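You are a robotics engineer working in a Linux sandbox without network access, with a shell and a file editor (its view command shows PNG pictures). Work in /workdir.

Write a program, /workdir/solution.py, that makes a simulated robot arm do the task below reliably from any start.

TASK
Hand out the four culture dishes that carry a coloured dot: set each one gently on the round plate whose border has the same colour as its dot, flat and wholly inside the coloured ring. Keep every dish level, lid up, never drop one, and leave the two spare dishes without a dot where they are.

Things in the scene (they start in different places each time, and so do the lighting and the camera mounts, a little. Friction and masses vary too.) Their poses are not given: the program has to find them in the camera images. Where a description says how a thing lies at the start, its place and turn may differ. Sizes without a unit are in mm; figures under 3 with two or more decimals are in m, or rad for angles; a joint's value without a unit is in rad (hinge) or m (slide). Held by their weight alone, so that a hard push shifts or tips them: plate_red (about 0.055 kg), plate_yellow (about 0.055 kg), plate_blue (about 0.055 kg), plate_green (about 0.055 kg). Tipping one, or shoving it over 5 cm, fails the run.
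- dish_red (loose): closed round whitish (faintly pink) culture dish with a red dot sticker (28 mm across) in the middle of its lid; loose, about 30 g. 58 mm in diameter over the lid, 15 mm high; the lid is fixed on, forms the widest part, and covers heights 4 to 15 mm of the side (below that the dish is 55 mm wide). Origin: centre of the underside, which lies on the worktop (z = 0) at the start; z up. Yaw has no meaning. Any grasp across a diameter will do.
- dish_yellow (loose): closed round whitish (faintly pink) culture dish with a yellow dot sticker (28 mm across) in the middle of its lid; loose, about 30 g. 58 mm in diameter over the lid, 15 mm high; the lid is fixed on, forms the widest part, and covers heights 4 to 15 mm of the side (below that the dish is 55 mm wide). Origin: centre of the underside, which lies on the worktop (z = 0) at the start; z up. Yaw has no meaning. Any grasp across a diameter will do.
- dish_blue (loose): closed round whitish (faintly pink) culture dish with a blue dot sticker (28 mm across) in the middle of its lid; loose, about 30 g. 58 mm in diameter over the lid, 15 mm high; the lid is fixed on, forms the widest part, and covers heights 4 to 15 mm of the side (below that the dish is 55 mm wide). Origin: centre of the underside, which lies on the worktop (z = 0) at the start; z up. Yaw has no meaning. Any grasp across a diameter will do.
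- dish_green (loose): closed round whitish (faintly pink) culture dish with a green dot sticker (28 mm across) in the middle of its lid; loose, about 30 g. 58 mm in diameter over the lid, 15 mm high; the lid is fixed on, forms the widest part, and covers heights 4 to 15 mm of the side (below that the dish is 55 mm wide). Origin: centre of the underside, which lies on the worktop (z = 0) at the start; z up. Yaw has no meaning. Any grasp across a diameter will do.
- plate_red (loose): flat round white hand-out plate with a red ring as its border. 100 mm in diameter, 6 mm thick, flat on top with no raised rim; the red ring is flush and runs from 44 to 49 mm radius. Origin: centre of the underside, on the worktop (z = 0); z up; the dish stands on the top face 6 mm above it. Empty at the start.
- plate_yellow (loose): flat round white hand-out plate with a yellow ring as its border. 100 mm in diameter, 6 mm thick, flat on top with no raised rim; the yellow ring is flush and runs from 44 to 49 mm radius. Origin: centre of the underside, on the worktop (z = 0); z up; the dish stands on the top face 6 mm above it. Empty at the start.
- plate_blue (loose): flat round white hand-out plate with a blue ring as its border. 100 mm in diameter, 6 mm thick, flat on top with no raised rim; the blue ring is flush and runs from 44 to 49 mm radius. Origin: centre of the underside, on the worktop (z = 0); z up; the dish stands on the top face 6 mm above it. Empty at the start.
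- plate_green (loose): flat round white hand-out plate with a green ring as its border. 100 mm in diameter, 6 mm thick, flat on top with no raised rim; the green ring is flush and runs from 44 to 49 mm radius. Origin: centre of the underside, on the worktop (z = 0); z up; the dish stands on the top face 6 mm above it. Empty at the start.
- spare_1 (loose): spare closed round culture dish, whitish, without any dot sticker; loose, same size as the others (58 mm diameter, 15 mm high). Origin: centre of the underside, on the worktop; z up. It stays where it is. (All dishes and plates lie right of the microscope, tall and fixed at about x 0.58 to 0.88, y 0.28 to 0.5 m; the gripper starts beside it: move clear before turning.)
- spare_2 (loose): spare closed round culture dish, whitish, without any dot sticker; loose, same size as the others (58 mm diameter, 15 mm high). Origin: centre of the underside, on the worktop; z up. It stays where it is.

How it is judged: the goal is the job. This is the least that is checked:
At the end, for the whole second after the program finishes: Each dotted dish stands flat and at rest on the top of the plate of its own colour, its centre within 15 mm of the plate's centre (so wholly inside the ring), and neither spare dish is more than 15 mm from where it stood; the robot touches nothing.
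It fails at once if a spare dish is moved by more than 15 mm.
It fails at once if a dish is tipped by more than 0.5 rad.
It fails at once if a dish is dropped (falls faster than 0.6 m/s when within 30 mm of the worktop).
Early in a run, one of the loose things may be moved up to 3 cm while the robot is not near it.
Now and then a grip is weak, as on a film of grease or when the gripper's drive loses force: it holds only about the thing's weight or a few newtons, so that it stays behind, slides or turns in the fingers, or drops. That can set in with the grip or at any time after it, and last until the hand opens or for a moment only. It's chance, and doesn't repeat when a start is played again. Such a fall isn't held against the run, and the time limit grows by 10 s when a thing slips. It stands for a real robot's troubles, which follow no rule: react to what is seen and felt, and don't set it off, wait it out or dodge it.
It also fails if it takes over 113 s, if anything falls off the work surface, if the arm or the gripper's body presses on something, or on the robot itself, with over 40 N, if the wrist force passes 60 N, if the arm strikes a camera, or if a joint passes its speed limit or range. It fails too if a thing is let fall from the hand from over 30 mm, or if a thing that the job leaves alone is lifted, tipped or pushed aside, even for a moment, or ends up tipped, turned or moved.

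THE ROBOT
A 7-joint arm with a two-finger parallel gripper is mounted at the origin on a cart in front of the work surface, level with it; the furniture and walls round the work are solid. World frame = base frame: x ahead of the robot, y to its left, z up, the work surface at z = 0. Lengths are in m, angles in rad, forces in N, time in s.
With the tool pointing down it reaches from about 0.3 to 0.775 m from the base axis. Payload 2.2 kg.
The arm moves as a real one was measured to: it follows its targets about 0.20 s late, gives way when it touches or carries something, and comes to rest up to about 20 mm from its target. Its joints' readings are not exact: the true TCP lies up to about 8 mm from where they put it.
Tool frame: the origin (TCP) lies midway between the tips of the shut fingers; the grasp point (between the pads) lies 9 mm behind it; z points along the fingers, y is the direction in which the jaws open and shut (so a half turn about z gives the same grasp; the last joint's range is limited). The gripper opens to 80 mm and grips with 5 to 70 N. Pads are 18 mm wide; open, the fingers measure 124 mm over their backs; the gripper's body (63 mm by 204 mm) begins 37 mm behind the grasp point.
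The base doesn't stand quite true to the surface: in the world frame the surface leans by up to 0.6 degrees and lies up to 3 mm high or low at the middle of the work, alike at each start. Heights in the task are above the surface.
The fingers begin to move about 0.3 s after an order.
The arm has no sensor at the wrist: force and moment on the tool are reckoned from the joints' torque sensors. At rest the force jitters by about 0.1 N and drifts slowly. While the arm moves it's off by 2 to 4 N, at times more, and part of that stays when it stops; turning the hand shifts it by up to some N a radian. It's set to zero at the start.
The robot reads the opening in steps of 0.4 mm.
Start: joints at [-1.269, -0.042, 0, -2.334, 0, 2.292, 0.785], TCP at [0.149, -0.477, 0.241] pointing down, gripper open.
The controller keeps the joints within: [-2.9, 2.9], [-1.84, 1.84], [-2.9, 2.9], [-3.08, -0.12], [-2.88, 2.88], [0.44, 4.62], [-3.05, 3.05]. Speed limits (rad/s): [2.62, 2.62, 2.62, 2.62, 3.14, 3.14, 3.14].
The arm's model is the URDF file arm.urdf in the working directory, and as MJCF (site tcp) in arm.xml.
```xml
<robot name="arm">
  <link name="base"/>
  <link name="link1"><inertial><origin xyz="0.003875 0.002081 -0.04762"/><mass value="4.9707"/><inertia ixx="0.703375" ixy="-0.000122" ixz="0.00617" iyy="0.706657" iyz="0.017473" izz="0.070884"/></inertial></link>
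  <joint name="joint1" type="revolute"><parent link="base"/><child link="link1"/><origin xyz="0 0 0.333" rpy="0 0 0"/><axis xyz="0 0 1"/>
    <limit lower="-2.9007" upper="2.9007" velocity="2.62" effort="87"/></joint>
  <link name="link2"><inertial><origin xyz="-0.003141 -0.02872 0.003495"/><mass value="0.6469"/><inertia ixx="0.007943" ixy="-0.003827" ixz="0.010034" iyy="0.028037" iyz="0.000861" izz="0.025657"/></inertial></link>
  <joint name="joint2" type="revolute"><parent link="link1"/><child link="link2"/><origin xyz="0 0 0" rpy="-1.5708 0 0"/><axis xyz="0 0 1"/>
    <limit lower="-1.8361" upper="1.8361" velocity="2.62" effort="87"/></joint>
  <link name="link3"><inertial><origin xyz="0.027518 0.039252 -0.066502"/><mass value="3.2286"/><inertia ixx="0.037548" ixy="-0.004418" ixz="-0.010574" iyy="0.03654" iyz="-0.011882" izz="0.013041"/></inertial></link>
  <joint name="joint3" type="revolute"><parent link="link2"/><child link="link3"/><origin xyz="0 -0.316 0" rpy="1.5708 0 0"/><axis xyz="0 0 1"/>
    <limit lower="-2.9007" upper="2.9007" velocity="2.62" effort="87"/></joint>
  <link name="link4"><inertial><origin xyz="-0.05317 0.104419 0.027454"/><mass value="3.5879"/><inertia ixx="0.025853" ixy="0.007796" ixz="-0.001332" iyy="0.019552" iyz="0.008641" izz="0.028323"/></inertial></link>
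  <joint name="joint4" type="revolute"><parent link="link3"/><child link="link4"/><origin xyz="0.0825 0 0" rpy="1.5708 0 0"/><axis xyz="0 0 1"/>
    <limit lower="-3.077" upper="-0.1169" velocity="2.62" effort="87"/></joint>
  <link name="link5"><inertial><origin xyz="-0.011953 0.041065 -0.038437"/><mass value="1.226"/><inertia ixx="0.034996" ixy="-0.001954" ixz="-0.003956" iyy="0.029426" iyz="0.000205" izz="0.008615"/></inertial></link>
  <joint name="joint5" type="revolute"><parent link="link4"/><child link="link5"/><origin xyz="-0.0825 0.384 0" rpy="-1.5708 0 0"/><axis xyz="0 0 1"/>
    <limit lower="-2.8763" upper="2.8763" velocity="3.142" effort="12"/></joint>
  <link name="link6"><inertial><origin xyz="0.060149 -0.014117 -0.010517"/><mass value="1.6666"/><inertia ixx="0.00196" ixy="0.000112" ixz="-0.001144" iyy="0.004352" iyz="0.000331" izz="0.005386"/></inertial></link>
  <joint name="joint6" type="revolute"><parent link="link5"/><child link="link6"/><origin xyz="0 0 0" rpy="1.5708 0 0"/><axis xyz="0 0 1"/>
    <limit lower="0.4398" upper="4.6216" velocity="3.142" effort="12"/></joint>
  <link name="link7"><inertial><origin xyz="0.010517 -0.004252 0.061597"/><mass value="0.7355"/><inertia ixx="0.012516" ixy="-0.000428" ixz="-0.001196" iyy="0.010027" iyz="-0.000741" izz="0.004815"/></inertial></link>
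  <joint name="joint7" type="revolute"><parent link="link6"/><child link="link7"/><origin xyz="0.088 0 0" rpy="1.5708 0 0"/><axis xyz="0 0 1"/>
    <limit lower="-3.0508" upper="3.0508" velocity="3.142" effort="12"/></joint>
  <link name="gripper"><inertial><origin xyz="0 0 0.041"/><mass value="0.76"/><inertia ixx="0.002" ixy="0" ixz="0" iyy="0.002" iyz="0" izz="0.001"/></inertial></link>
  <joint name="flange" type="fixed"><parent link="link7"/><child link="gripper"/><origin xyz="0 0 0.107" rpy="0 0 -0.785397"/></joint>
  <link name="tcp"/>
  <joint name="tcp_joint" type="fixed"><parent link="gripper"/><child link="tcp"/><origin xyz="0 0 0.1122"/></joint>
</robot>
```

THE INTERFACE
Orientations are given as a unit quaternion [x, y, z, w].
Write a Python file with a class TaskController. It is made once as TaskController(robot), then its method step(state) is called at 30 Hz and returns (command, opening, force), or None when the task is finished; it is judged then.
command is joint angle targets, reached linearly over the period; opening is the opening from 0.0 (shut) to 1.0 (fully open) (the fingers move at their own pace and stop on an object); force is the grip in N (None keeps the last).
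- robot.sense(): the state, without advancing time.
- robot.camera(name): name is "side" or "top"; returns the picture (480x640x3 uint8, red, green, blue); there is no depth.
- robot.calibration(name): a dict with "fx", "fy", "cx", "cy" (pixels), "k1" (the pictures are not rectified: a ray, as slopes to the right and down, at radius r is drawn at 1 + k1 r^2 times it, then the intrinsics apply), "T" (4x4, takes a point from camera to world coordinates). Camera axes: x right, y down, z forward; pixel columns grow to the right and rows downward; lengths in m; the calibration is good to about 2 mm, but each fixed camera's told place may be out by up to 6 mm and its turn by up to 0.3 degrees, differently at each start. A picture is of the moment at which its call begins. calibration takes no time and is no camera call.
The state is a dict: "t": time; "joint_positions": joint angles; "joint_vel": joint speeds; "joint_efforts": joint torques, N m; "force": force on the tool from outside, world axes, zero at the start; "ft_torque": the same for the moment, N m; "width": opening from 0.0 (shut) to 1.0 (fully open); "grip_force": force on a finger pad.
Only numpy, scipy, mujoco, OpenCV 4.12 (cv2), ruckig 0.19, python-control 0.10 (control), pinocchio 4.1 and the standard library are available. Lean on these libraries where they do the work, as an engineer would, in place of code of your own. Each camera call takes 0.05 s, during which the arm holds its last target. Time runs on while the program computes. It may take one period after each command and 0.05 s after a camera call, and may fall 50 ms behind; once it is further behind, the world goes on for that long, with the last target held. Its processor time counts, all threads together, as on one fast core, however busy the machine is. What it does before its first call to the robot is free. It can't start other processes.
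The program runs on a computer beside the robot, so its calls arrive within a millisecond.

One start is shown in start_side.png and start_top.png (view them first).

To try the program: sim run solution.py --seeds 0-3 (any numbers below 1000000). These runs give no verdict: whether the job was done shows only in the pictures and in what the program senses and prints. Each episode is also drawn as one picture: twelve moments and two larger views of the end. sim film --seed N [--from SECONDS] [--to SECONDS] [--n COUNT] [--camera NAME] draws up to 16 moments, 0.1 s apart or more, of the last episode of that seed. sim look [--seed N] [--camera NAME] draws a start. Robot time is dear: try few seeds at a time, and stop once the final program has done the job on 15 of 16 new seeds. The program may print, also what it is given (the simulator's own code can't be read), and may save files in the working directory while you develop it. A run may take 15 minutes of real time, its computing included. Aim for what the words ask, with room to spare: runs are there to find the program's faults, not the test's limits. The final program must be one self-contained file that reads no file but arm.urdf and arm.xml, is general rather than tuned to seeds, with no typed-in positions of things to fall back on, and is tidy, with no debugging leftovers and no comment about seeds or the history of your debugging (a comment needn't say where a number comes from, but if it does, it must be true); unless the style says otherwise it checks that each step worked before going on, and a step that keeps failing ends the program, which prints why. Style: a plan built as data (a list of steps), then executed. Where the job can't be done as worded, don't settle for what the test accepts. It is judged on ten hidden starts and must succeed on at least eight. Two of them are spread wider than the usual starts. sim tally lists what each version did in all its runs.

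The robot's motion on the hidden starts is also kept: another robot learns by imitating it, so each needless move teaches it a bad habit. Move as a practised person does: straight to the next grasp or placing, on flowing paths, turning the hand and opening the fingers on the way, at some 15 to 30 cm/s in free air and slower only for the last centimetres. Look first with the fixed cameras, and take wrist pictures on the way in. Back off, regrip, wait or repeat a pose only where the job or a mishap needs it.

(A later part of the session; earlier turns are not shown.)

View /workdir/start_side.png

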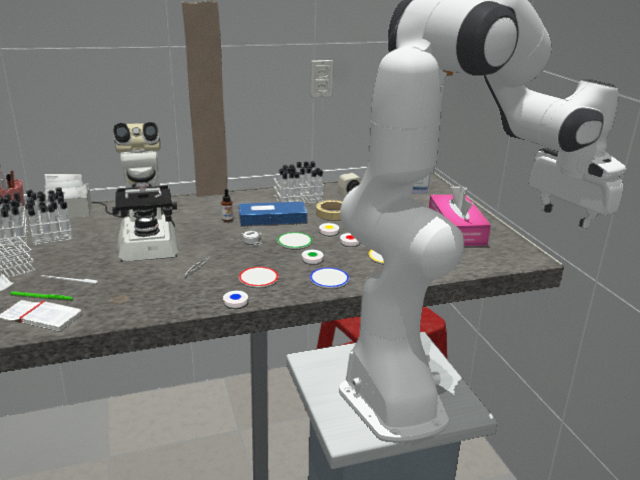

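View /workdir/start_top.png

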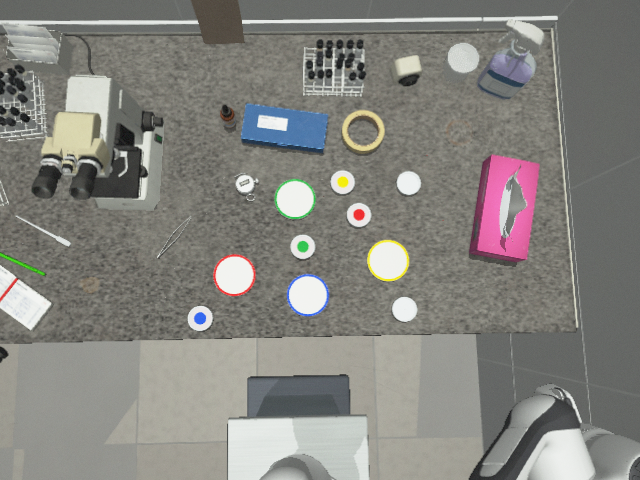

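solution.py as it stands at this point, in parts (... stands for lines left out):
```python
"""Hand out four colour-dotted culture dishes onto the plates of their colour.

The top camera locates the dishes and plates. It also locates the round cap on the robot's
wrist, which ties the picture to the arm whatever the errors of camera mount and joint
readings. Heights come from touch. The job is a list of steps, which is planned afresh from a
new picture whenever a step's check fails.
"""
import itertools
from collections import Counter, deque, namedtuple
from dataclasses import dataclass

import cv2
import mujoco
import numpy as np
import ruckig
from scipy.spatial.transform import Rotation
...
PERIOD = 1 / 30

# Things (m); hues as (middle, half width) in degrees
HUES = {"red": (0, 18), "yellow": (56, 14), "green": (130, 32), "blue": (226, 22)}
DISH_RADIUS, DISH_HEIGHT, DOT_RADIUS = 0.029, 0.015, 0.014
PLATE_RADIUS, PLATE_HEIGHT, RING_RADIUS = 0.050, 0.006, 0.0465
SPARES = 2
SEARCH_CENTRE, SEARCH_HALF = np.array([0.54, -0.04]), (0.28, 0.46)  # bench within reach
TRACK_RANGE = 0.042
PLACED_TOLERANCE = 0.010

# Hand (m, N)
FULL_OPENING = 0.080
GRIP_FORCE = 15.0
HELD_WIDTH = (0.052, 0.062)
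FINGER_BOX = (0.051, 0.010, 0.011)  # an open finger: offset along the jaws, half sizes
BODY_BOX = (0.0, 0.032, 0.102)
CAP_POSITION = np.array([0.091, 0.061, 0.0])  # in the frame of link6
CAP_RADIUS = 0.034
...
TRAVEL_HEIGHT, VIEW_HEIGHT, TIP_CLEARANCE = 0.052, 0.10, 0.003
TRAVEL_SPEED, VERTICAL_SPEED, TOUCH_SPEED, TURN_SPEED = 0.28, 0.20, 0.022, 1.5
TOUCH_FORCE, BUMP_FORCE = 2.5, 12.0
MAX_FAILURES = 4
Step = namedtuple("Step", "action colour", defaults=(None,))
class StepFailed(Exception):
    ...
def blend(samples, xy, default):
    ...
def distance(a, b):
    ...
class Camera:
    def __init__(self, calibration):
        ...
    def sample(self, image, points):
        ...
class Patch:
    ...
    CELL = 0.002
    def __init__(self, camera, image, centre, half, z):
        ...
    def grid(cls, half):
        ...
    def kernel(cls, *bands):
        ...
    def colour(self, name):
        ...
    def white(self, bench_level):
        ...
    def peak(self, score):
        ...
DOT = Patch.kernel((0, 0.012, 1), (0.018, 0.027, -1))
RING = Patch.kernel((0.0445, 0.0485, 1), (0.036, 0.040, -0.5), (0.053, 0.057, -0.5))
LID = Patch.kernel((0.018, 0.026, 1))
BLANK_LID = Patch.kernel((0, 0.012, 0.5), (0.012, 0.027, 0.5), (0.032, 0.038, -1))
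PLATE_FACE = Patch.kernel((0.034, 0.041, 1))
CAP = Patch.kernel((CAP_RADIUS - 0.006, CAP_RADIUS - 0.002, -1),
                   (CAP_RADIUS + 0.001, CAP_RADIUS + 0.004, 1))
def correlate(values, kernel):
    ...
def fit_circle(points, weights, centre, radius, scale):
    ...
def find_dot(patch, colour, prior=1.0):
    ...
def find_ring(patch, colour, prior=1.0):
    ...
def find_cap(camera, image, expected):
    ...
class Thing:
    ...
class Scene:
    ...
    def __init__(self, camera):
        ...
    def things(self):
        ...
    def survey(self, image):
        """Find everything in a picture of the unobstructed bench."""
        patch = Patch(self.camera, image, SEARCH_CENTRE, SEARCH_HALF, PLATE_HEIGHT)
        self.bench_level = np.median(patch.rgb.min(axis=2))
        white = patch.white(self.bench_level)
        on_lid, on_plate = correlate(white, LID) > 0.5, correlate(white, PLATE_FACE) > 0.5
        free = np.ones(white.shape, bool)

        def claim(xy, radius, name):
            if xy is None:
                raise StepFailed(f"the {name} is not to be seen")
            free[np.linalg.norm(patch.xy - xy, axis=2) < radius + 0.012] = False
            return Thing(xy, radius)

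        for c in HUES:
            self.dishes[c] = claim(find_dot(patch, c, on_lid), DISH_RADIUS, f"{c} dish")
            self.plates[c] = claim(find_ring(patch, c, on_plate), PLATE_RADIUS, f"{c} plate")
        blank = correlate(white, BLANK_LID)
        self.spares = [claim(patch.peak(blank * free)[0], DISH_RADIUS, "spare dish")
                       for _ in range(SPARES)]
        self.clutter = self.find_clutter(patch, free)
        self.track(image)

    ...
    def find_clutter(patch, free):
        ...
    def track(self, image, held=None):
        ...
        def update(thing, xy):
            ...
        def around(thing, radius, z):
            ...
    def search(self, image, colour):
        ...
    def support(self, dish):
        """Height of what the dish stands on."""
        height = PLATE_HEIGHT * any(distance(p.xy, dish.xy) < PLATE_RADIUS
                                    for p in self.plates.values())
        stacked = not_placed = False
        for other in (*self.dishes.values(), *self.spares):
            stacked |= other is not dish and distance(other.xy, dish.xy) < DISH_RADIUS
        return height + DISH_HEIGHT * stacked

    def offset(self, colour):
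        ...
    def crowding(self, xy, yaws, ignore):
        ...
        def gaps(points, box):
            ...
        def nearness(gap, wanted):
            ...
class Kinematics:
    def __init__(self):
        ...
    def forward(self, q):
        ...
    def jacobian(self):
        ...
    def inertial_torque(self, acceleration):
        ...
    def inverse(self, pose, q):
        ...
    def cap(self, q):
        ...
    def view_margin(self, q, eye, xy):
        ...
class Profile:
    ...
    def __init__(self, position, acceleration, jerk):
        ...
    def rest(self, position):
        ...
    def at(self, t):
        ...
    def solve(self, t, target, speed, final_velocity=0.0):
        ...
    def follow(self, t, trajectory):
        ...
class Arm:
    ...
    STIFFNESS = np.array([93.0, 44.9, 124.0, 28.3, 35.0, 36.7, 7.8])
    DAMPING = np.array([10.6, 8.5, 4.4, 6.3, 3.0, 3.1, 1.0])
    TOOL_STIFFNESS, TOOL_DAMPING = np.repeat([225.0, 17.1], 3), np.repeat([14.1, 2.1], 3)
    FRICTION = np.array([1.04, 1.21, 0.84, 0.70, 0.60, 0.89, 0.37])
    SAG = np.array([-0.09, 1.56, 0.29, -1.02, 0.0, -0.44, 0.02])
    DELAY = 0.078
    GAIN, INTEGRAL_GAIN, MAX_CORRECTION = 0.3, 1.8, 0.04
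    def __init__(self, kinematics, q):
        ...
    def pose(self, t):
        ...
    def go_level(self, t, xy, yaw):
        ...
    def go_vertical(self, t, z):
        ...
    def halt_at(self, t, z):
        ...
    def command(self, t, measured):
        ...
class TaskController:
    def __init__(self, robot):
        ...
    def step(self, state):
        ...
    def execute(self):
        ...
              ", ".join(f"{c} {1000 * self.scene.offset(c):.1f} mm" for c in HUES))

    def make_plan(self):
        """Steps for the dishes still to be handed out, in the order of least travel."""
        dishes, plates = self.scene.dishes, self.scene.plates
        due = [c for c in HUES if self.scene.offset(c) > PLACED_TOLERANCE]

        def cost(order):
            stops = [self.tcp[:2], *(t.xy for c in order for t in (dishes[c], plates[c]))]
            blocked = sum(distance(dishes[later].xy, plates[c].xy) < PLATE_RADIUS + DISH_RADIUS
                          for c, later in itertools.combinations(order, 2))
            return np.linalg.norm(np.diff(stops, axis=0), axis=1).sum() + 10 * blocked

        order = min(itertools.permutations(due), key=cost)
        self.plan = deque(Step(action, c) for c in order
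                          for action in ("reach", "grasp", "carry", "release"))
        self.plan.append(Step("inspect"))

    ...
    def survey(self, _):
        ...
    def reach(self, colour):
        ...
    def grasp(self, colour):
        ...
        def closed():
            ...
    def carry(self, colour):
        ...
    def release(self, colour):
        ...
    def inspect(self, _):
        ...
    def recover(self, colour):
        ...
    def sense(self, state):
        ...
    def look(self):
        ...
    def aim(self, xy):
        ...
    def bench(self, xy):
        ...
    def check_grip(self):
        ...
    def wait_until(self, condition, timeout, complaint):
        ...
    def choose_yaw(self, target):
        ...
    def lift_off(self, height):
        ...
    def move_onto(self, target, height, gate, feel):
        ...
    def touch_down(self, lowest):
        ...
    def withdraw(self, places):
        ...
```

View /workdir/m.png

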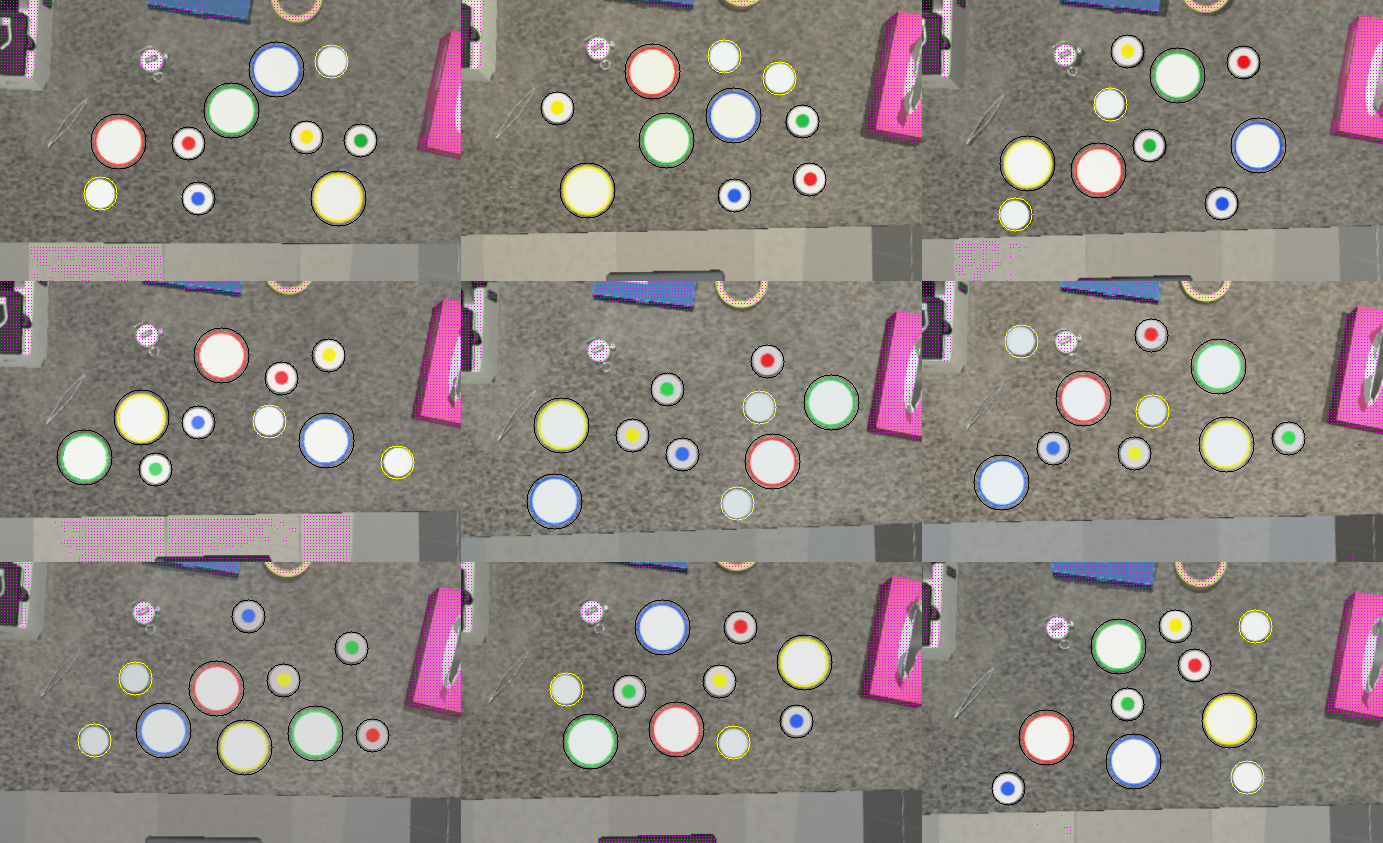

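```bash
cd /workdir; python - <<'E'
s=open('solution.py').read()
s=s.replace('''        stacked = not_placed = False
        for other in (*self.dishes.values(), *self.spares):
            stacked |= other is not dish and distance(other.xy, dish.xy) < DISH_RADIUS
''','''        stacked = any(other is not dish and distance(other.xy, dish.xy) < DISH_RADIUS
                      for other in (*self.dishes.values(), *self.spares))
''')
s=s.replace('''TRACK_RANGE = 0.042
''','''MICROSCOPE = np.mgrid[0.58:0.88:0.006, 0.28:0.5:0.006].reshape(2, -1).T  # to keep clear of
TRACK_RANGE = 0.042
''')
s=s.replace('''        self.clutter = self.find_clutter(patch, free)
''','''        on_bench = patch.xy[..., 0] > min(thing.xy[0] for thing in self.things())
        self.clutter = np.vstack([self.find_clutter(patch, free & on_bench), MICROSCOPE])
''')
s=s.replace("correlate(white, LID) > 0.5, correlate(white, PLATE_FACE) > 0.5","correlate(white, LID) > 0.3, correlate(white, PLATE_FACE) > 0.4")
s=s.replace('''        def cost(order):
            stops = [self.tcp[:2], *(t.xy for c in order for t in (dishes[c], plates[c]))]
            blocked = sum(distance(dishes[later].xy, plates[c].xy) < PLATE_RADIUS + DISH_RADIUS
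                          for c, later in itertools.combinations(order, 2))
            return np.linalg.norm(np.diff(stops, axis=0), axis=1).sum() + 10 * blocked
''','''        @functools.cache
        def hides(stop, thing):
            pose = np.r_[stop.xy, 0, np.arctan2(stop.xy[1], stop.xy[0])]
            q = self.kinematics.inverse(pose, self.joints)
            return self.kinematics.view_margin(q, self.camera.position, thing.xy) < 0.015

        def cost(order):
            """Travel, with extra for early goals that the arm hides and for occupied plates."""
            stops = [thing for c in order for thing in (dishes[c], plates[c])]
            legs = np.diff([self.tcp[:2], *(stop.xy for stop in stops)], axis=0)
            hidden = sum(extra * hides(*leg)
                         for extra, leg in zip((0.3, 0.1), itertools.pairwise(stops)))
            occupied = sum(distance(dishes[later].xy, plates[c].xy) < PLATE_RADIUS + DISH_RADIUS
                           for c, later in itertools.combinations(order, 2))
            return np.linalg.norm(legs, axis=1).sum() + hidden + 10 * occupied
''').replace("import itertools\n","import functools\nimport itertools\n",1)
open('solution.py','w').write(s)
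E
cat > an2.py <<'E'
import pickle,glob,sys,numpy as np, solution as S
np.set_printoptions(precision=1,suppress=True,linewidth=200)
D=pickle.load(open(sorted(glob.glob('data/run_*'))[int(sys.argv[1])],'rb')); K=S.Kinematics()
for i,(st,c,pose,cur,t,I) in enumerate(D['log']):
    if float(sys.argv[2])<=st['t']<=float(sys.argv[3]) and i%int(sys.argv[4])==0:
        P,M=K.forward(st['joint_positions']); v=K.jacobian()[:3]@st['joint_vel']
        print(f"{st['t']:.2f} {cur[0][:4]}",(P*1e3).round(1),'e',((P-pose[:3])*1e3).round(1),f"yaw{pose[3]:.2f} tilt{np.hypot(*M[:2,2])*1e3:.0f} v{np.linalg.norm(v)*1e3:.0f} vz{v[2]*1e3:.0f} Fz{st['force'][2]:.1f} w{st['width']*80:.1f} g{st['grip_force']:.0f}")
E
cat solution.py logger.txt > dev.py; sim run dev.py --seeds 0; python an2.py -1 0 12 2 | sed 's/  */ /g'
```

```text
seed 0: ran (24.21 s, 0.21 s of it while the program computed)
  peaks (forces smoothed over 0.04 s; joint_speed as a share of its limit): {'wrist_N': 11.86, 'joint_speed': 0.43}
  printed:
    5.9 moved dyellow [ 9.6 13. ]
    18.4 moved dblue [-2.4  5.6]
    22.9 s: done; dishes seen off their plates' centres by red 1.4 mm, yellow 3.0 mm, green 1.0 mm, blue 6.8 mm
    bench [([0.54, -0.3], np.float64(2.3)), ([0.53, 0.04], np.float64(3.9)), ([0.42, 0.02], np.float64(4.0)), ([0.56, -0.18], np.float64(2.6))]
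seed 0 drawn, picture: /workdir/pics/film_5_0.png
1 run
0.00 surv [ 148. -475.5 237.9] e [0. 0. 0.] yaw-1.27 tilt7 v2 vz1 Fz0.0 w79.8 g0
0.27 reac [ 147.8 -474.9 237.7] e [-0.2 0.6 -0.3] yaw-1.27 tilt0 v10 vz-1 Fz-0.5 w79.8 g0
0.33 reac [ 147.7 -474.4 237.8] e [-0.4 1.2 -0.2] yaw-1.27 tilt1 v10 vz0 Fz-0.4 w79.8 g0
0.40 reac [ 147.8 -473.8 238. ] e [-0.6 1.5 0. ] yaw-1.27 tilt1 v14 vz4 Fz0.0 w79.8 g0
0.47 reac [ 149.9 -472.8 238.3] e [-0.4 1.7 0.3] yaw-1.27 tilt2 v58 vz3 Fz-2.4 w79.8 g0
0.53 reac [ 155. -470.7 238.4] e [0.6 2. 0.5] yaw-1.27 tilt2 v111 vz3 Fz-0.8 w79.8 g0
0.60 reac [ 163.3 -467.2 238.5] e [1.6 2.2 0.6] yaw-1.27 tilt2 v159 vz2 Fz-0.2 w79.8 g0
0.67 reac [ 174.3 -462.3 238.5] e [2.3 2.5 0.5] yaw-1.27 tilt2 v203 vz0 Fz-1.2 w79.8 g0
0.73 reac [ 187.7 -456.2 238.5] e [2.3 2.5 0.5] yaw-1.26 tilt1 v237 vz0 Fz-1.4 w79.8 g0
0.80 reac [ 202.7 -449.3 238.5] e [1.7 2.4 0.5] yaw-1.26 tilt1 v257 vz-1 Fz-0.9 w79.8 g0
0.87 reac [ 218.5 -441.9 238.5] e [0.7 2.3 0.5] yaw-1.26 tilt1 v265 vz1 Fz-0.5 w79.8 g0
0.93 reac [ 234.3 -433.8 238.5] e [-0.5 2.7 0.5] yaw-1.25 tilt1 v272 vz2 Fz-1.2 w79.8 g0
1.00 reac [ 250.7 -426. 238.6] e [-1.1 2.9 0.7] yaw-1.25 tilt2 v276 vz1 Fz-0.8 w79.8 g0
1.07 reac [ 267.9 -418.9 238.6] e [-0.9 2.3 0.6] yaw-1.25 tilt3 v283 vz-5 Fz-0.0 w79.8 g0
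1.13 reac [ 285.3 -411.6 237.3] e [-0.5 1.9 -0.1] yaw-1.25 tilt2 v284 vz-35 Fz-0.5 w79.8 g0
1.20 reac [ 302.3 -403.7 233.4] e [-0.6 2.2 -1.5] yaw-1.24 tilt3 v293 vz-86 Fz0.3 w79.8 g0
1.27 reac [ 319.3 -395.9 226. ] e [-0.6 2.3 -3.1] yaw-1.24 tilt5 v310 vz-138 Fz1.2 w79.8 g0
1.33 reac [ 336.2 -388.3 215.5] e [-0.7 2.3 -4.2] yaw-1.24 tilt7 v328 vz-175 Fz0.3 w79.8 g0
1.40 reac [ 353.3 -381. 203.5] e [-0.7 1.9 -4.2] yaw-1.24 tilt6 v334 vz-184 Fz-0.1 w79.8 g0
1.47 reac [ 370.5 -373.8 191.3] e [-0.5 1.4 -3.2] yaw-1.23 tilt5 v333 vz-180 Fz-0.2 w79.8 g0
1.53 reac [ 387.8 -366.7 179.4] e [-0.2 0.9 -1.9] yaw-1.23 tilt3 v334 vz-180 Fz-0.6 w79.8 g0
1.60 reac [ 405. -359.3 167.2] e [ 0. 0.6 -0.7] yaw-1.23 tilt2 v338 vz-187 Fz-1.1 w79.8 g0
1.67 reac [ 422.1 -351.8 154.4] e [ 0.1 0.5 -0.1] yaw-1.22 tilt1 v340 vz-196 Fz-0.1 w79.8 g0
1.78 reac [ 451.8 -338.3 131. ] e [-11.5 -4.6 -0.2] yaw-1.22 tilt2 v344 vz-204 Fz1.1 w79.8 g0
1.85 reac [ 467.1 -331. 117.7] e [-1.7 0.2 -0.1] yaw-1.22 tilt4 v308 vz-192 Fz-0.3 w79.8 g0
1.92 reac [ 482.7 -324.8 104.8] e [-2.8 -0.8 0.2] yaw-1.22 tilt3 v323 vz-198 Fz-0.1 w79.8 g0
1.98 reac [ 498.4 -319.2 91.4] e [-2.6 -1.3 0.2] yaw-1.21 tilt2 v314 vz-204 Fz-0.9 w79.8 g0
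2.05 reac [ 512.3 -313.5 77.6] e [-2.1 -0.9 -0.3] yaw-1.21 tilt2 v296 vz-210 Fz0.0 w79.8 g0
2.12 reac [ 523.3 -307.4 63.6] e [-1.5 -0.1 -0.9] yaw-1.21 tilt2 v269 vz-210 Fz-0.2 w79.8 g0
2.18 reac [ 531.1 -301.7 49.9] e [-1.1 0.6 -1.4] yaw-1.21 tilt2 v236 vz-203 Fz0.3 w79.8 g0
2.25 reac [ 535.8 -297.9 37.2] e [-0.5 0.6 -1.2] yaw-1.21 tilt1 v187 vz-175 Fz-0.3 w79.8 g0
2.32 reac [ 538.5 -296.4 27.2] e [ 0.2 0.3 -0.2] yaw-1.21 tilt0 v127 vz-124 Fz-1.3 w79.8 g0
2.38 reac [ 539.8 -296.2 20.6] e [1.2 0. 1.2] yaw-1.21 tilt2 v73 vz-72 Fz-1.8 w79.8 g0
2.45 reac [ 540.3 -296.3 17. ] e [1.7 0. 2. ] yaw-1.21 tilt3 v42 vz-42 Fz-0.2 w79.8 g0
2.52 reac [ 540.1 -296. 14.5] e [1.5 0.3 1.8] yaw-1.21 tilt2 v37 vz-36 Fz-0.0 w79.8 g0
2.58 reac [ 539.5 -295.5 11.9] e [0.8 0.7 0.6] yaw-1.21 tilt0 v46 vz-43 Fz0.2 w79.8 g0
2.65 reac [ 538.7 -295.1 9. ] e [ 0.1 1.1 -0.8] yaw-1.21 tilt2 v45 vz-44 Fz-0.6 w79.8 g0
2.72 reac [ 538.3 -294.9 6.4] e [-0.3 1.4 -2. ] yaw-1.21 tilt3 v38 vz-38 Fz-1.2 w79.8 g0
2.78 reac [ 538.2 -294.8 4.3] e [-0.5 1.4 -2.6] yaw-1.21 tilt3 v27 vz-27 Fz-0.8 w79.8 g0
2.85 reac [ 538.3 -294.9 2.7] e [-0.3 1.4 -2.7] yaw-1.21 tilt2 v19 vz-19 Fz-0.2 w79.8 g0
2.92 gras [ 538.7 -295.1 2.5] e [0.1 1.1 0.2] yaw-1.21 tilt1 v11 vz1 Fz0.0 w79.8 g0
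3.03 gras [ 539.1 -295.3 2.6] e [ 0.5 1. -0. ] yaw-1.21 tilt1 v2 vz1 Fz-0.7 w79.8 g0
3.10 gras [ 539.3 -295.5 3. ] e [ 0.7 0.8 -0.9] yaw-1.21 tilt0 v16 vz14 Fz-0.9 w79.8 g0
3.17 gras [ 539.6 -295.7 3.7] e [ 0.9 0.6 -1.4] yaw-1.21 tilt1 v8 vz7 Fz-1.1 w79.8 g0
3.23 gras [ 539.7 -295.9 4.2] e [ 1.1 0.4 -1.1] yaw-1.21 tilt2 v8 vz7 Fz-0.7 w77.9 g0
3.30 gras [ 539.9 -296.1 4.9] e [ 1.3 0.2 -0.5] yaw-1.21 tilt2 v10 vz10 Fz-1.1 w72.5 g0
3.37 gras [ 540.1 -296.2 5.7] e [1.5 0. 0.4] yaw-1.21 tilt3 v13 vz13 Fz-0.9 w65.9 g0
3.43 gras [ 540.2 -296.4 6.4] e [ 1.6 -0.1 1.1] yaw-1.21 tilt3 v9 vz8 Fz-1.4 w59.4 g0
3.50 gras [ 540.2 -296.4 6.7] e [ 1.6 -0.2 1.4] yaw-1.21 tilt2 v3 vz2 Fz-0.6 w57.5 g15
3.57 carr [ 540.1 -296.4 6.7] e [ 1.5 -0.2 1.4] yaw-1.21 tilt2 v5 vz-2 Fz-1.0 w57.5 g15
3.63 carr [ 540. -296.4 6.7] e [ 1.4 -0.1 1.4] yaw-1.21 tilt2 v0 vz0 Fz-1.8 w57.5 g15
3.70 carr [ 540.3 -296.5 7.4] e [ 1.6 -0.3 1.6] yaw-1.21 tilt2 v24 vz23 Fz-2.5 w57.5 g15
3.77 carr [ 540.8 -296.8 10.5] e [ 2.2 -0.6 2. ] yaw-1.21 tilt4 v70 vz69 Fz-2.3 w57.5 g15
3.83 carr [ 541.3 -297.1 16.6] e [ 2.6 -0.9 2.5] yaw-1.21 tilt6 v113 vz113 Fz-1.7 w57.5 g15
3.90 carr [ 541.2 -297.1 24.8] e [ 2.6 -0.9 2.3] yaw-1.21 tilt5 v131 vz131 Fz-2.0 w57.5 g15
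3.97 carr [ 540.6 -296.8 33.4] e [ 1.9 -0.5 1.4] yaw-1.21 tilt3 v125 vz124 Fz-2.1 w57.5 g15
4.03 carr [ 539.5 -296.1 41.1] e [ 0.8 -0.3 -0.1] yaw-1.21 tilt1 v105 vz103 Fz-0.8 w57.5 g15
4.10 carr [ 538.6 -294.3 46.6] e [-0.6 -0.2 -1.9] yaw-1.21 tilt2 v77 vz61 Fz-0.6 w57.5 g15
4.17 carr [ 538.8 -289.7 49.4] e [-1.4 0.2 -3.3] yaw-1.21 tilt4 v97 vz22 Fz-1.3 w57.5 g15
4.23 carr [ 540.4 -282. 50.5] e [-1.5 0.7 -3.7] yaw-1.21 tilt6 v146 vz13 Fz-0.9 w57.5 g15
4.30 carr [ 543.2 -271.2 51.4] e [-1.1 1.1 -2.9] yaw-1.21 tilt7 v188 vz18 Fz-3.0 w57.5 g15
4.37 carr [ 547.3 -257.8 52.7] e [-0.2 1. -1.6] yaw-1.21 tilt4 v232 vz20 Fz-1.1 w57.5 g15
4.43 carr [ 551.5 -242.1 53.8] e [ 0.2 0.7 -0.5] yaw-1.21 tilt1 v257 vz13 Fz-0.6 w57.5 g15
4.50 carr [ 555.5 -225.1 54.4] e [0. 0.1 0.1] yaw-1.21 tilt0 v267 vz6 Fz-1.0 w57.5 g15
4.57 carr [ 559.4 -207.6 54.5] e [-0.4 -0.5 0.2] yaw-1.21 tilt0 v270 vz-1 Fz-0.8 w57.5 g15
4.63 carr [ 563.2 -190. 54.4] e [-0.9 -1.1 0.1] yaw-1.21 tilt1 v271 vz-5 Fz-1.2 w57.5 g15
4.75 carr [ 570.4 -158.7 53.8] e [ -4.4 -15.2 -0.5] yaw-1.21 tilt1 v277 vz-5 Fz-1.4 w57.5 g15
4.87 carr [ 577. -129.7 53.4] e [-1.9 -4.4 -0.9] yaw-1.21 tilt1 v246 vz-2 Fz-1.1 w57.5 g15
4.93 carr [ 580.1 -113.4 53.4] e [-2. -6.3 -1. ] yaw-1.21 tilt1 v258 vz1 Fz-1.5 w57.5 g15
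5.00 carr [583. -96. 53.4] e [-1.5 -6.3 -0.9] yaw-1.21 tilt1 v268 vz1 Fz-1.9 w57.5 g15
5.07 carr [585.6 -79. 53.4] e [-1.3 -4.9 -0.9] yaw-1.21 tilt1 v247 vz-0 Fz-1.1 w57.5 g15
5.13 carr [587.3 -64.1 53. ] e [-2. -2.9 -0.7] yaw-1.21 tilt2 v201 vz-16 Fz-0.0 w57.5 g15
5.20 carr [588.7 -52.7 50.1] e [-2.9 -1.3 -1.1] yaw-1.21 tilt4 v163 vz-72 Fz-0.4 w57.5 g15
5.27 carr [590.8 -45.2 44. ] e [-3.2 -0.5 -1.8] yaw-1.21 tilt6 v141 vz-109 Fz0.4 w57.5 g15
5.33 carr [593.4 -41.5 36.4] e [-2.9 -0.4 -2.2] yaw-1.21 tilt6 v127 vz-118 Fz-0.8 w57.5 g15
5.40 carr [595.5 -40.2 29.2] e [-2.2 -0.6 -2. ] yaw-1.21 tilt4 v101 vz-98 Fz-2.1 w57.5 g15
5.47 carr [596.8 -40.2 24. ] e [-1.1 -0.8 -0.9] yaw-1.21 tilt2 v61 vz-58 Fz-1.1 w57.5 g15
5.53 carr [597.9 -40.2 21.3] e [-0.1 -0.8 0.2] yaw-1.21 tilt0 v27 vz-24 Fz-1.3 w57.5 g15
5.60 carr [598.2 -40.2 19.8] e [ 0.3 -0.7 0.7] yaw-1.21 tilt0 v22 vz-22 Fz0.1 w57.5 g15
5.67 carr [597.9 -40. 18.1] e [-0. -0.6 0.4] yaw-1.21 tilt1 v31 vz-30 Fz0.2 w57.5 g15
5.73 carr [597.4 -39.9 15.9] e [-0.5 -0.5 -0.3] yaw-1.21 tilt2 v32 vz-32 Fz1.0 w57.5 g15
5.80 carr [597. -39.8 13.7] e [-0.9 -0.4 -1. ] yaw-1.21 tilt2 v30 vz-30 Fz-1.0 w57.5 g15
5.87 rele [597.4 -39.8 13.2] e [-0.5 -0.4 0.1] yaw-1.21 tilt1 v5 vz1 Fz0.8 w57.5 g15
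5.98 rele [597.7 -39.8 13.2] e [-0.3 -0.4 0.1] yaw-1.21 tilt0 v0 vz-0 Fz1.1 w57.5 g15
6.05 rele [597.7 -39.8 13.2] e [-0.3 -0.4 0.1] yaw-1.21 tilt0 v2 vz0 Fz1.2 w57.5 g15
6.12 rele [597.7 -39.8 13.2] e [-0.3 -0.4 0.1] yaw-1.21 tilt0 v1 vz-1 Fz0.9 w57.5 g15
6.18 rele [597.7 -39.8 13.2] e [-0.3 -0.4 0.1] yaw-1.21 tilt0 v2 vz-1 Fz-0.6 w59.8 g0
6.25 rele [597.7 -39.8 13.2] e [-0.3 -0.4 0.1] yaw-1.21 tilt0 v2 vz-2 Fz-0.6 w65.2 g0
6.32 reac [597.7 -39.8 13.2] e [-0.3 -0.4 0.1] yaw-1.21 tilt0 v2 vz-1 Fz-0.4 w71.7 g0
6.38 reac [597.7 -39.8 13.2] e [-0.3 -0.4 0.1] yaw-1.21 tilt0 v2 vz1 Fz-0.3 w77.5 g0
6.45 reac [597.7 -39.8 13.3] e [-0.2 -0.4 -0. ] yaw-1.21 tilt0 v4 vz4 Fz-0.7 w79.4 g0
6.52 reac [598.5 -39.9 14.9] e [ 0.6 -0.4 0.2] yaw-1.21 tilt3 v53 vz49 Fz-2.2 w79.8 g0
6.58 reac [600. -40. 20.] e [ 2.1 -0.5 1.3] yaw-1.21 tilt6 v106 vz104 Fz-2.2 w79.8 g0
6.65 reac [601.1 -40. 27.9] e [ 3.1 -0.6 2.3] yaw-1.21 tilt7 v129 vz129 Fz-1.9 w79.8 g0
6.72 reac [600.9 -40. 36.4] e [ 3.1 -0.7 2.5] yaw-1.21 tilt6 v126 vz125 Fz-1.4 w79.8 g0
6.78 reac [599.2 -39.2 44. ] e [ 2.1 -0.9 1.8] yaw-1.20 tilt4 v110 vz100 Fz-0.1 w79.8 g0
6.85 reac [595.4 -36.2 49.2] e [ 0.6 -0.7 0.2] yaw-1.19 tilt1 v114 vz57 Fz-0.0 w79.8 g0
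6.97 reac [583.5 -23.2 52.1] e [-1.8 0.3 -2. ] yaw-1.14 tilt7 v184 vz8 Fz-0.7 w79.8 g0
7.03 reac [576.2 -13.4 52.3] e [-0.9 -0.3 -2. ] yaw-1.10 tilt5 v186 vz5 Fz-1.4 w79.8 g0
7.10 reac [568.2 -2.7 52.9] e [ 0.6 -1.3 -1.4] yaw-1.06 tilt1 v214 vz13 Fz-0.5 w79.8 g0
7.17 reac [559.1 8.9 53.4] e [ 1.1 -2. -0.8] yaw-1.01 tilt1 v224 vz-1 Fz0.3 w79.8 g0
7.23 reac [549.7 20.1 52.1] e [ 0.8 -2.3 -0.7] yaw-0.97 tilt0 v213 vz-39 Fz-0.3 w79.8 g0
7.30 reac [541.3 29.7 47.8] e [ 0.2 -2.5 -1. ] yaw-0.93 tilt2 v194 vz-90 Fz-0.5 w79.8 g0
7.37 reac [534.8 36.7 41. ] e [-0.6 -2.6 -0.7] yaw-0.90 tilt4 v159 vz-115 Fz0.9 w79.8 g0
7.43 reac [531.5 41. 32.7] e [-0.7 -2.4 -0.3] yaw-0.89 tilt4 v140 vz-130 Fz-0.2 w79.8 g0
7.50 reac [530. 43.2 24.2] e [-0.9 -1.8 0. ] yaw-0.88 tilt3 v123 vz-120 Fz0.3 w79.8 g0
7.57 reac [529.5 44.3 17.2] e [-1.1 -1.1 0.6] yaw-0.88 tilt1 v85 vz-84 Fz-1.1 w79.8 g0
7.63 reac [530.2 45. 13.1] e [-0.4 -0.4 1.3] yaw-0.88 tilt1 v47 vz-44 Fz-1.1 w79.8 g0
7.70 reac [530.8 45.4 10.8] e [ 0.2 -0. 1.5] yaw-0.88 tilt1 v30 vz-29 Fz-0.7 w79.8 g0
7.77 reac [530.9 45.5 8.7] e [0.4 0.1 1. ] yaw-0.88 tilt0 v34 vz-34 Fz-0.3 w79.8 g0
7.83 reac [530.8 45.5 6.4] e [0.2 0.1 0.1] yaw-0.88 tilt1 v35 vz-35 Fz0.7 w79.8 g0
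7.90 reac [530.5 45.5 4.1] e [-0. 0.1 -0.7] yaw-0.88 tilt2 v35 vz-35 Fz0.0 w79.8 g0
7.97 gras [530.9 45.6 3.9] e [0.3 0.1 0. ] yaw-0.88 tilt0 v9 vz-6 Fz0.2 w79.8 g0
8.08 gras [531.2 45.6 4.1] e [ 0.7 0.1 -0.2] yaw-0.88 tilt1 v2 vz1 Fz0.1 w79.8 g0
8.15 gras [531.5 45.6 4.6] e [ 1. 0.1 -0.9] yaw-0.88 tilt2 v17 vz14 Fz-0.3 w79.8 g0
8.22 gras [531.7 45.6 5.4] e [ 1.2 0.2 -1.3] yaw-0.88 tilt2 v9 vz9 Fz0.1 w79.8 g0
8.28 gras [531.8 45.6 5.9] e [ 1.3 0.2 -1. ] yaw-0.88 tilt1 v11 vz10 Fz-0.0 w77.9 g0
8.35 gras [532.1 45.7 6.7] e [ 1.5 0.2 -0.2] yaw-0.88 tilt2 v12 vz12 Fz-0.2 w72.5 g0
8.42 gras [532.3 45.7 7.5] e [1.8 0.2 0.6] yaw-0.88 tilt2 v12 vz12 Fz-0.5 w65.9 g0
8.48 gras [532.5 45.7 8.1] e [1.9 0.2 1.2] yaw-0.88 tilt2 v7 vz7 Fz-0.6 w59.4 g0
8.55 gras [532.5 45.7 8.4] e [1.9 0.2 1.5] yaw-0.88 tilt2 v4 vz1 Fz-1.0 w57.5 g15
8.62 carr [532.2 45.7 8.3] e [1.6 0.2 1.4] yaw-0.88 tilt2 v7 vz-3 Fz-1.5 w57.5 g15
8.68 carr [532. 45.6 8.3] e [1.5 0.2 1.4] yaw-0.88 tilt2 v2 vz1 Fz-1.5 w57.5 g15
8.75 carr [532.1 45.6 9. ] e [1.5 0.2 1.5] yaw-0.88 tilt2 v24 vz24 Fz-2.5 w57.5 g15
8.82 carr [532.3 45.7 11.9] e [1.7 0.2 1.9] yaw-0.88 tilt4 v67 vz67 Fz-2.9 w57.5 g15
8.88 carr [532.4 45.7 17.9] e [1.9 0.2 2.1] yaw-0.88 tilt5 v110 vz110 Fz-2.9 w57.5 g15
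8.95 carr [532.1 45.7 26. ] e [1.6 0.2 1.9] yaw-0.88 tilt5 v131 vz131 Fz-1.8 w57.5 g15
9.02 carr [531.5 45.6 34.7] e [0.9 0.2 1.1] yaw-0.88 tilt3 v129 vz128 Fz-2.4 w57.5 g15
9.08 carr [530.8 45.7 42.6] e [-0. -0.2 -0.1] yaw-0.88 tilt1 v109 vz109 Fz-0.6 w57.5 g15
9.15 carr [530.1 47.1 48.6] e [-1. -0.5 -1.5] yaw-0.89 tilt2 v80 vz68 Fz-0.0 w57.5 g15
9.22 carr [529.6 51.6 51.7] e [-1.8 -0.2 -2.6] yaw-0.90 tilt4 v97 vz26 Fz-0.9 w57.5 g15
9.28 carr [529.1 59.5 52.9] e [-2.6 0.4 -2.9] yaw-0.92 tilt4 v142 vz10 Fz-0.6 w57.5 g15
9.35 carr [529.4 70.5 54. ] e [-2.6 1. -1.9] yaw-0.93 tilt3 v189 vz25 Fz-2.2 w57.5 g15
9.47 carr [531.2 95.4 56.7] e [-1.3 1.2 0.8] yaw-0.96 tilt1 v233 vz13 Fz-1.8 w57.5 g15
9.53 carr [532. 110.1 57.1] e [-0.8 -0.3 1.2] yaw-0.97 tilt0 v211 vz-1 Fz-0.4 w57.5 g15
9.60 carr [532.6 124.9 56.8] e [-0.5 -2.2 0.9] yaw-0.98 tilt1 v227 vz-8 Fz-0.8 w57.5 g15
9.67 carr [533.1 140. 56.2] e [-0.4 -3. 0.3] yaw-1.00 tilt1 v223 vz-11 Fz0.2 w57.5 g15
9.73 carr [533.2 154.1 55.1] e [-0.5 -2.9 -0.7] yaw-1.01 tilt2 v199 vz-26 Fz-0.5 w57.5 g15
9.80 carr [533. 165.9 52.4] e [-1. -2.5 -2. ] yaw-1.02 tilt4 v164 vz-58 Fz1.1 w57.5 g15
9.87 carr [532.2 174.5 47.2] e [-2.1 -2.1 -3.2] yaw-1.04 tilt8 v144 vz-98 Fz-0.9 w57.5 g15
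9.93 carr [532. 180.1 40.2] e [-2.6 -1.6 -3.7] yaw-1.05 tilt10 v125 vz-107 Fz-0.7 w57.5 g15
10.00 carr [532.6 183.1 33.2] e [-2.3 -1. -3.2] yaw-1.06 tilt7 v107 vz-102 Fz-1.6 w57.5 g15
10.07 carr [533.6 184.5 27.3] e [-1.6 -0.3 -2. ] yaw-1.07 tilt3 v76 vz-73 Fz-1.3 w57.5 g15
10.13 carr [534.4 185.2 23.8] e [-0.8 0.3 -0.5] yaw-1.07 tilt1 v36 vz-33 Fz-1.0 w57.5 g15
10.20 carr [534.9 185.4 22.2] e [-0.3 0.6 0.6] yaw-1.07 tilt1 v20 vz-20 Fz-1.3 w57.5 g15
10.27 carr [534.8 185.4 20.8] e [-0.4 0.5 0.8] yaw-1.07 tilt0 v25 vz-25 Fz-0.4 w57.5 g15
10.33 carr [534.3 185.2 18.8] e [-0.9 0.4 0.3] yaw-1.07 tilt1 v34 vz-33 Fz0.1 w57.5 g15
10.40 carr [533.9 185.1 16.6] e [-1.3 0.2 -0.5] yaw-1.07 tilt2 v36 vz-35 Fz-0.3 w57.5 g15
10.47 rele [533.8 185.1 14.7] e [-1.4 0.2 0. ] yaw-1.07 tilt2 v8 vz-3 Fz10.8 w57.5 g15
10.58 rele [534.4 185.3 14.8] e [-0.8 0.4 0.1] yaw-1.07 tilt0 v2 vz-0 Fz1.0 w57.5 g15
10.65 rele [534.4 185.3 14.8] e [-0.8 0.4 0.1] yaw-1.07 tilt0 v2 vz1 Fz0.9 w57.5 g15
10.72 rele [534.4 185.3 14.8] e [-0.8 0.4 0.1] yaw-1.07 tilt0 v1 vz0 Fz1.0 w57.5 g15
10.78 rele [534.4 185.3 14.8] e [-0.8 0.4 0.1] yaw-1.07 tilt0 v1 vz-1 Fz0.7 w57.8 g1
10.85 rele [534.4 185.2 14.8] e [-0.8 0.4 0.1] yaw-1.07 tilt0 v1 vz0 Fz0.5 w62.5 g0
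10.92 rele [534.4 185.3 14.8] e [-0.8 0.4 0.1] yaw-1.07 tilt0 v1 vz1 Fz0.1 w68.2 g0
10.98 reac [534.4 185.3 14.8] e [-0.8 0.4 0.1] yaw-1.07 tilt0 v2 vz2 Fz-0.5 w74.8 g0
11.05 reac [534.4 185.3 14.8] e [-0.8 0.4 0.1] yaw-1.07 tilt0 v1 vz-1 Fz-0.6 w78.7 g0
11.12 reac [534.7 185.4 15.4] e [-0.5 0.5 0. ] yaw-1.07 tilt1 v27 vz23 Fz-2.2 w79.8 g0
11.18 reac [536. 185.8 18.6] e [0.7 0.9 0.7] yaw-1.07 tilt4 v79 vz76 Fz-3.5 w79.8 g0
11.25 reac [537.3 186.3 25.2] e [2.1 1.4 1.7] yaw-1.07 tilt7 v119 vz118 Fz-1.6 w79.8 g0
11.32 reac [537.9 186.4 33.6] e [2.7 1.6 2.3] yaw-1.07 tilt7 v128 vz128 Fz-1.8 w79.8 g0
11.38 reac [537.1 185.8 41.7] e [2.2 1.3 2. ] yaw-1.07 tilt5 v119 vz116 Fz-0.3 w79.8 g0
11.45 reac [534.8 183.2 48.3] e [1.1 0.5 0.9] yaw-1.07 tilt3 v113 vz82 Fz-0.6 w79.8 g0
11.52 reac [530.6 177.4 52.2] e [-0.1 -1.1 -0.7] yaw-1.07 tilt1 v146 vz35 Fz0.3 w79.8 g0
11.58 reac [524.2 168.2 53.5] e [-1.3 -3. -1.8] yaw-1.07 tilt6 v184 vz8 Fz-0.6 w79.8 g0
11.65 reac [517. 156.9 54.1] e [-1. -4. -1.8] yaw-1.07 tilt4 v217 vz9 Fz-0.6 w79.8 g0
11.72 reac [508.4 144. 54.8] e [-0.2 -4. -1.1] yaw-1.07 tilt1 v247 vz13 Fz-0.4 w79.8 g0
11.78 reac [498.5 130.2 55.8] e [ 0.3 -3.3 -0.1] yaw-1.07 tilt2 v261 vz14 Fz-1.0 w79.8 g0
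11.90 reac [479.8 105.4 57.1] e [ 0.7 -1.5 1.2] yaw-1.07 tilt3 v269 vz7 Fz-1.1 w79.8 g0
11.97 reac [469.5 92.2 57.6] e [1.4 0.4 1.7] yaw-1.07 tilt3 v242 vz6 Fz-1.1 w79.8 g0
```

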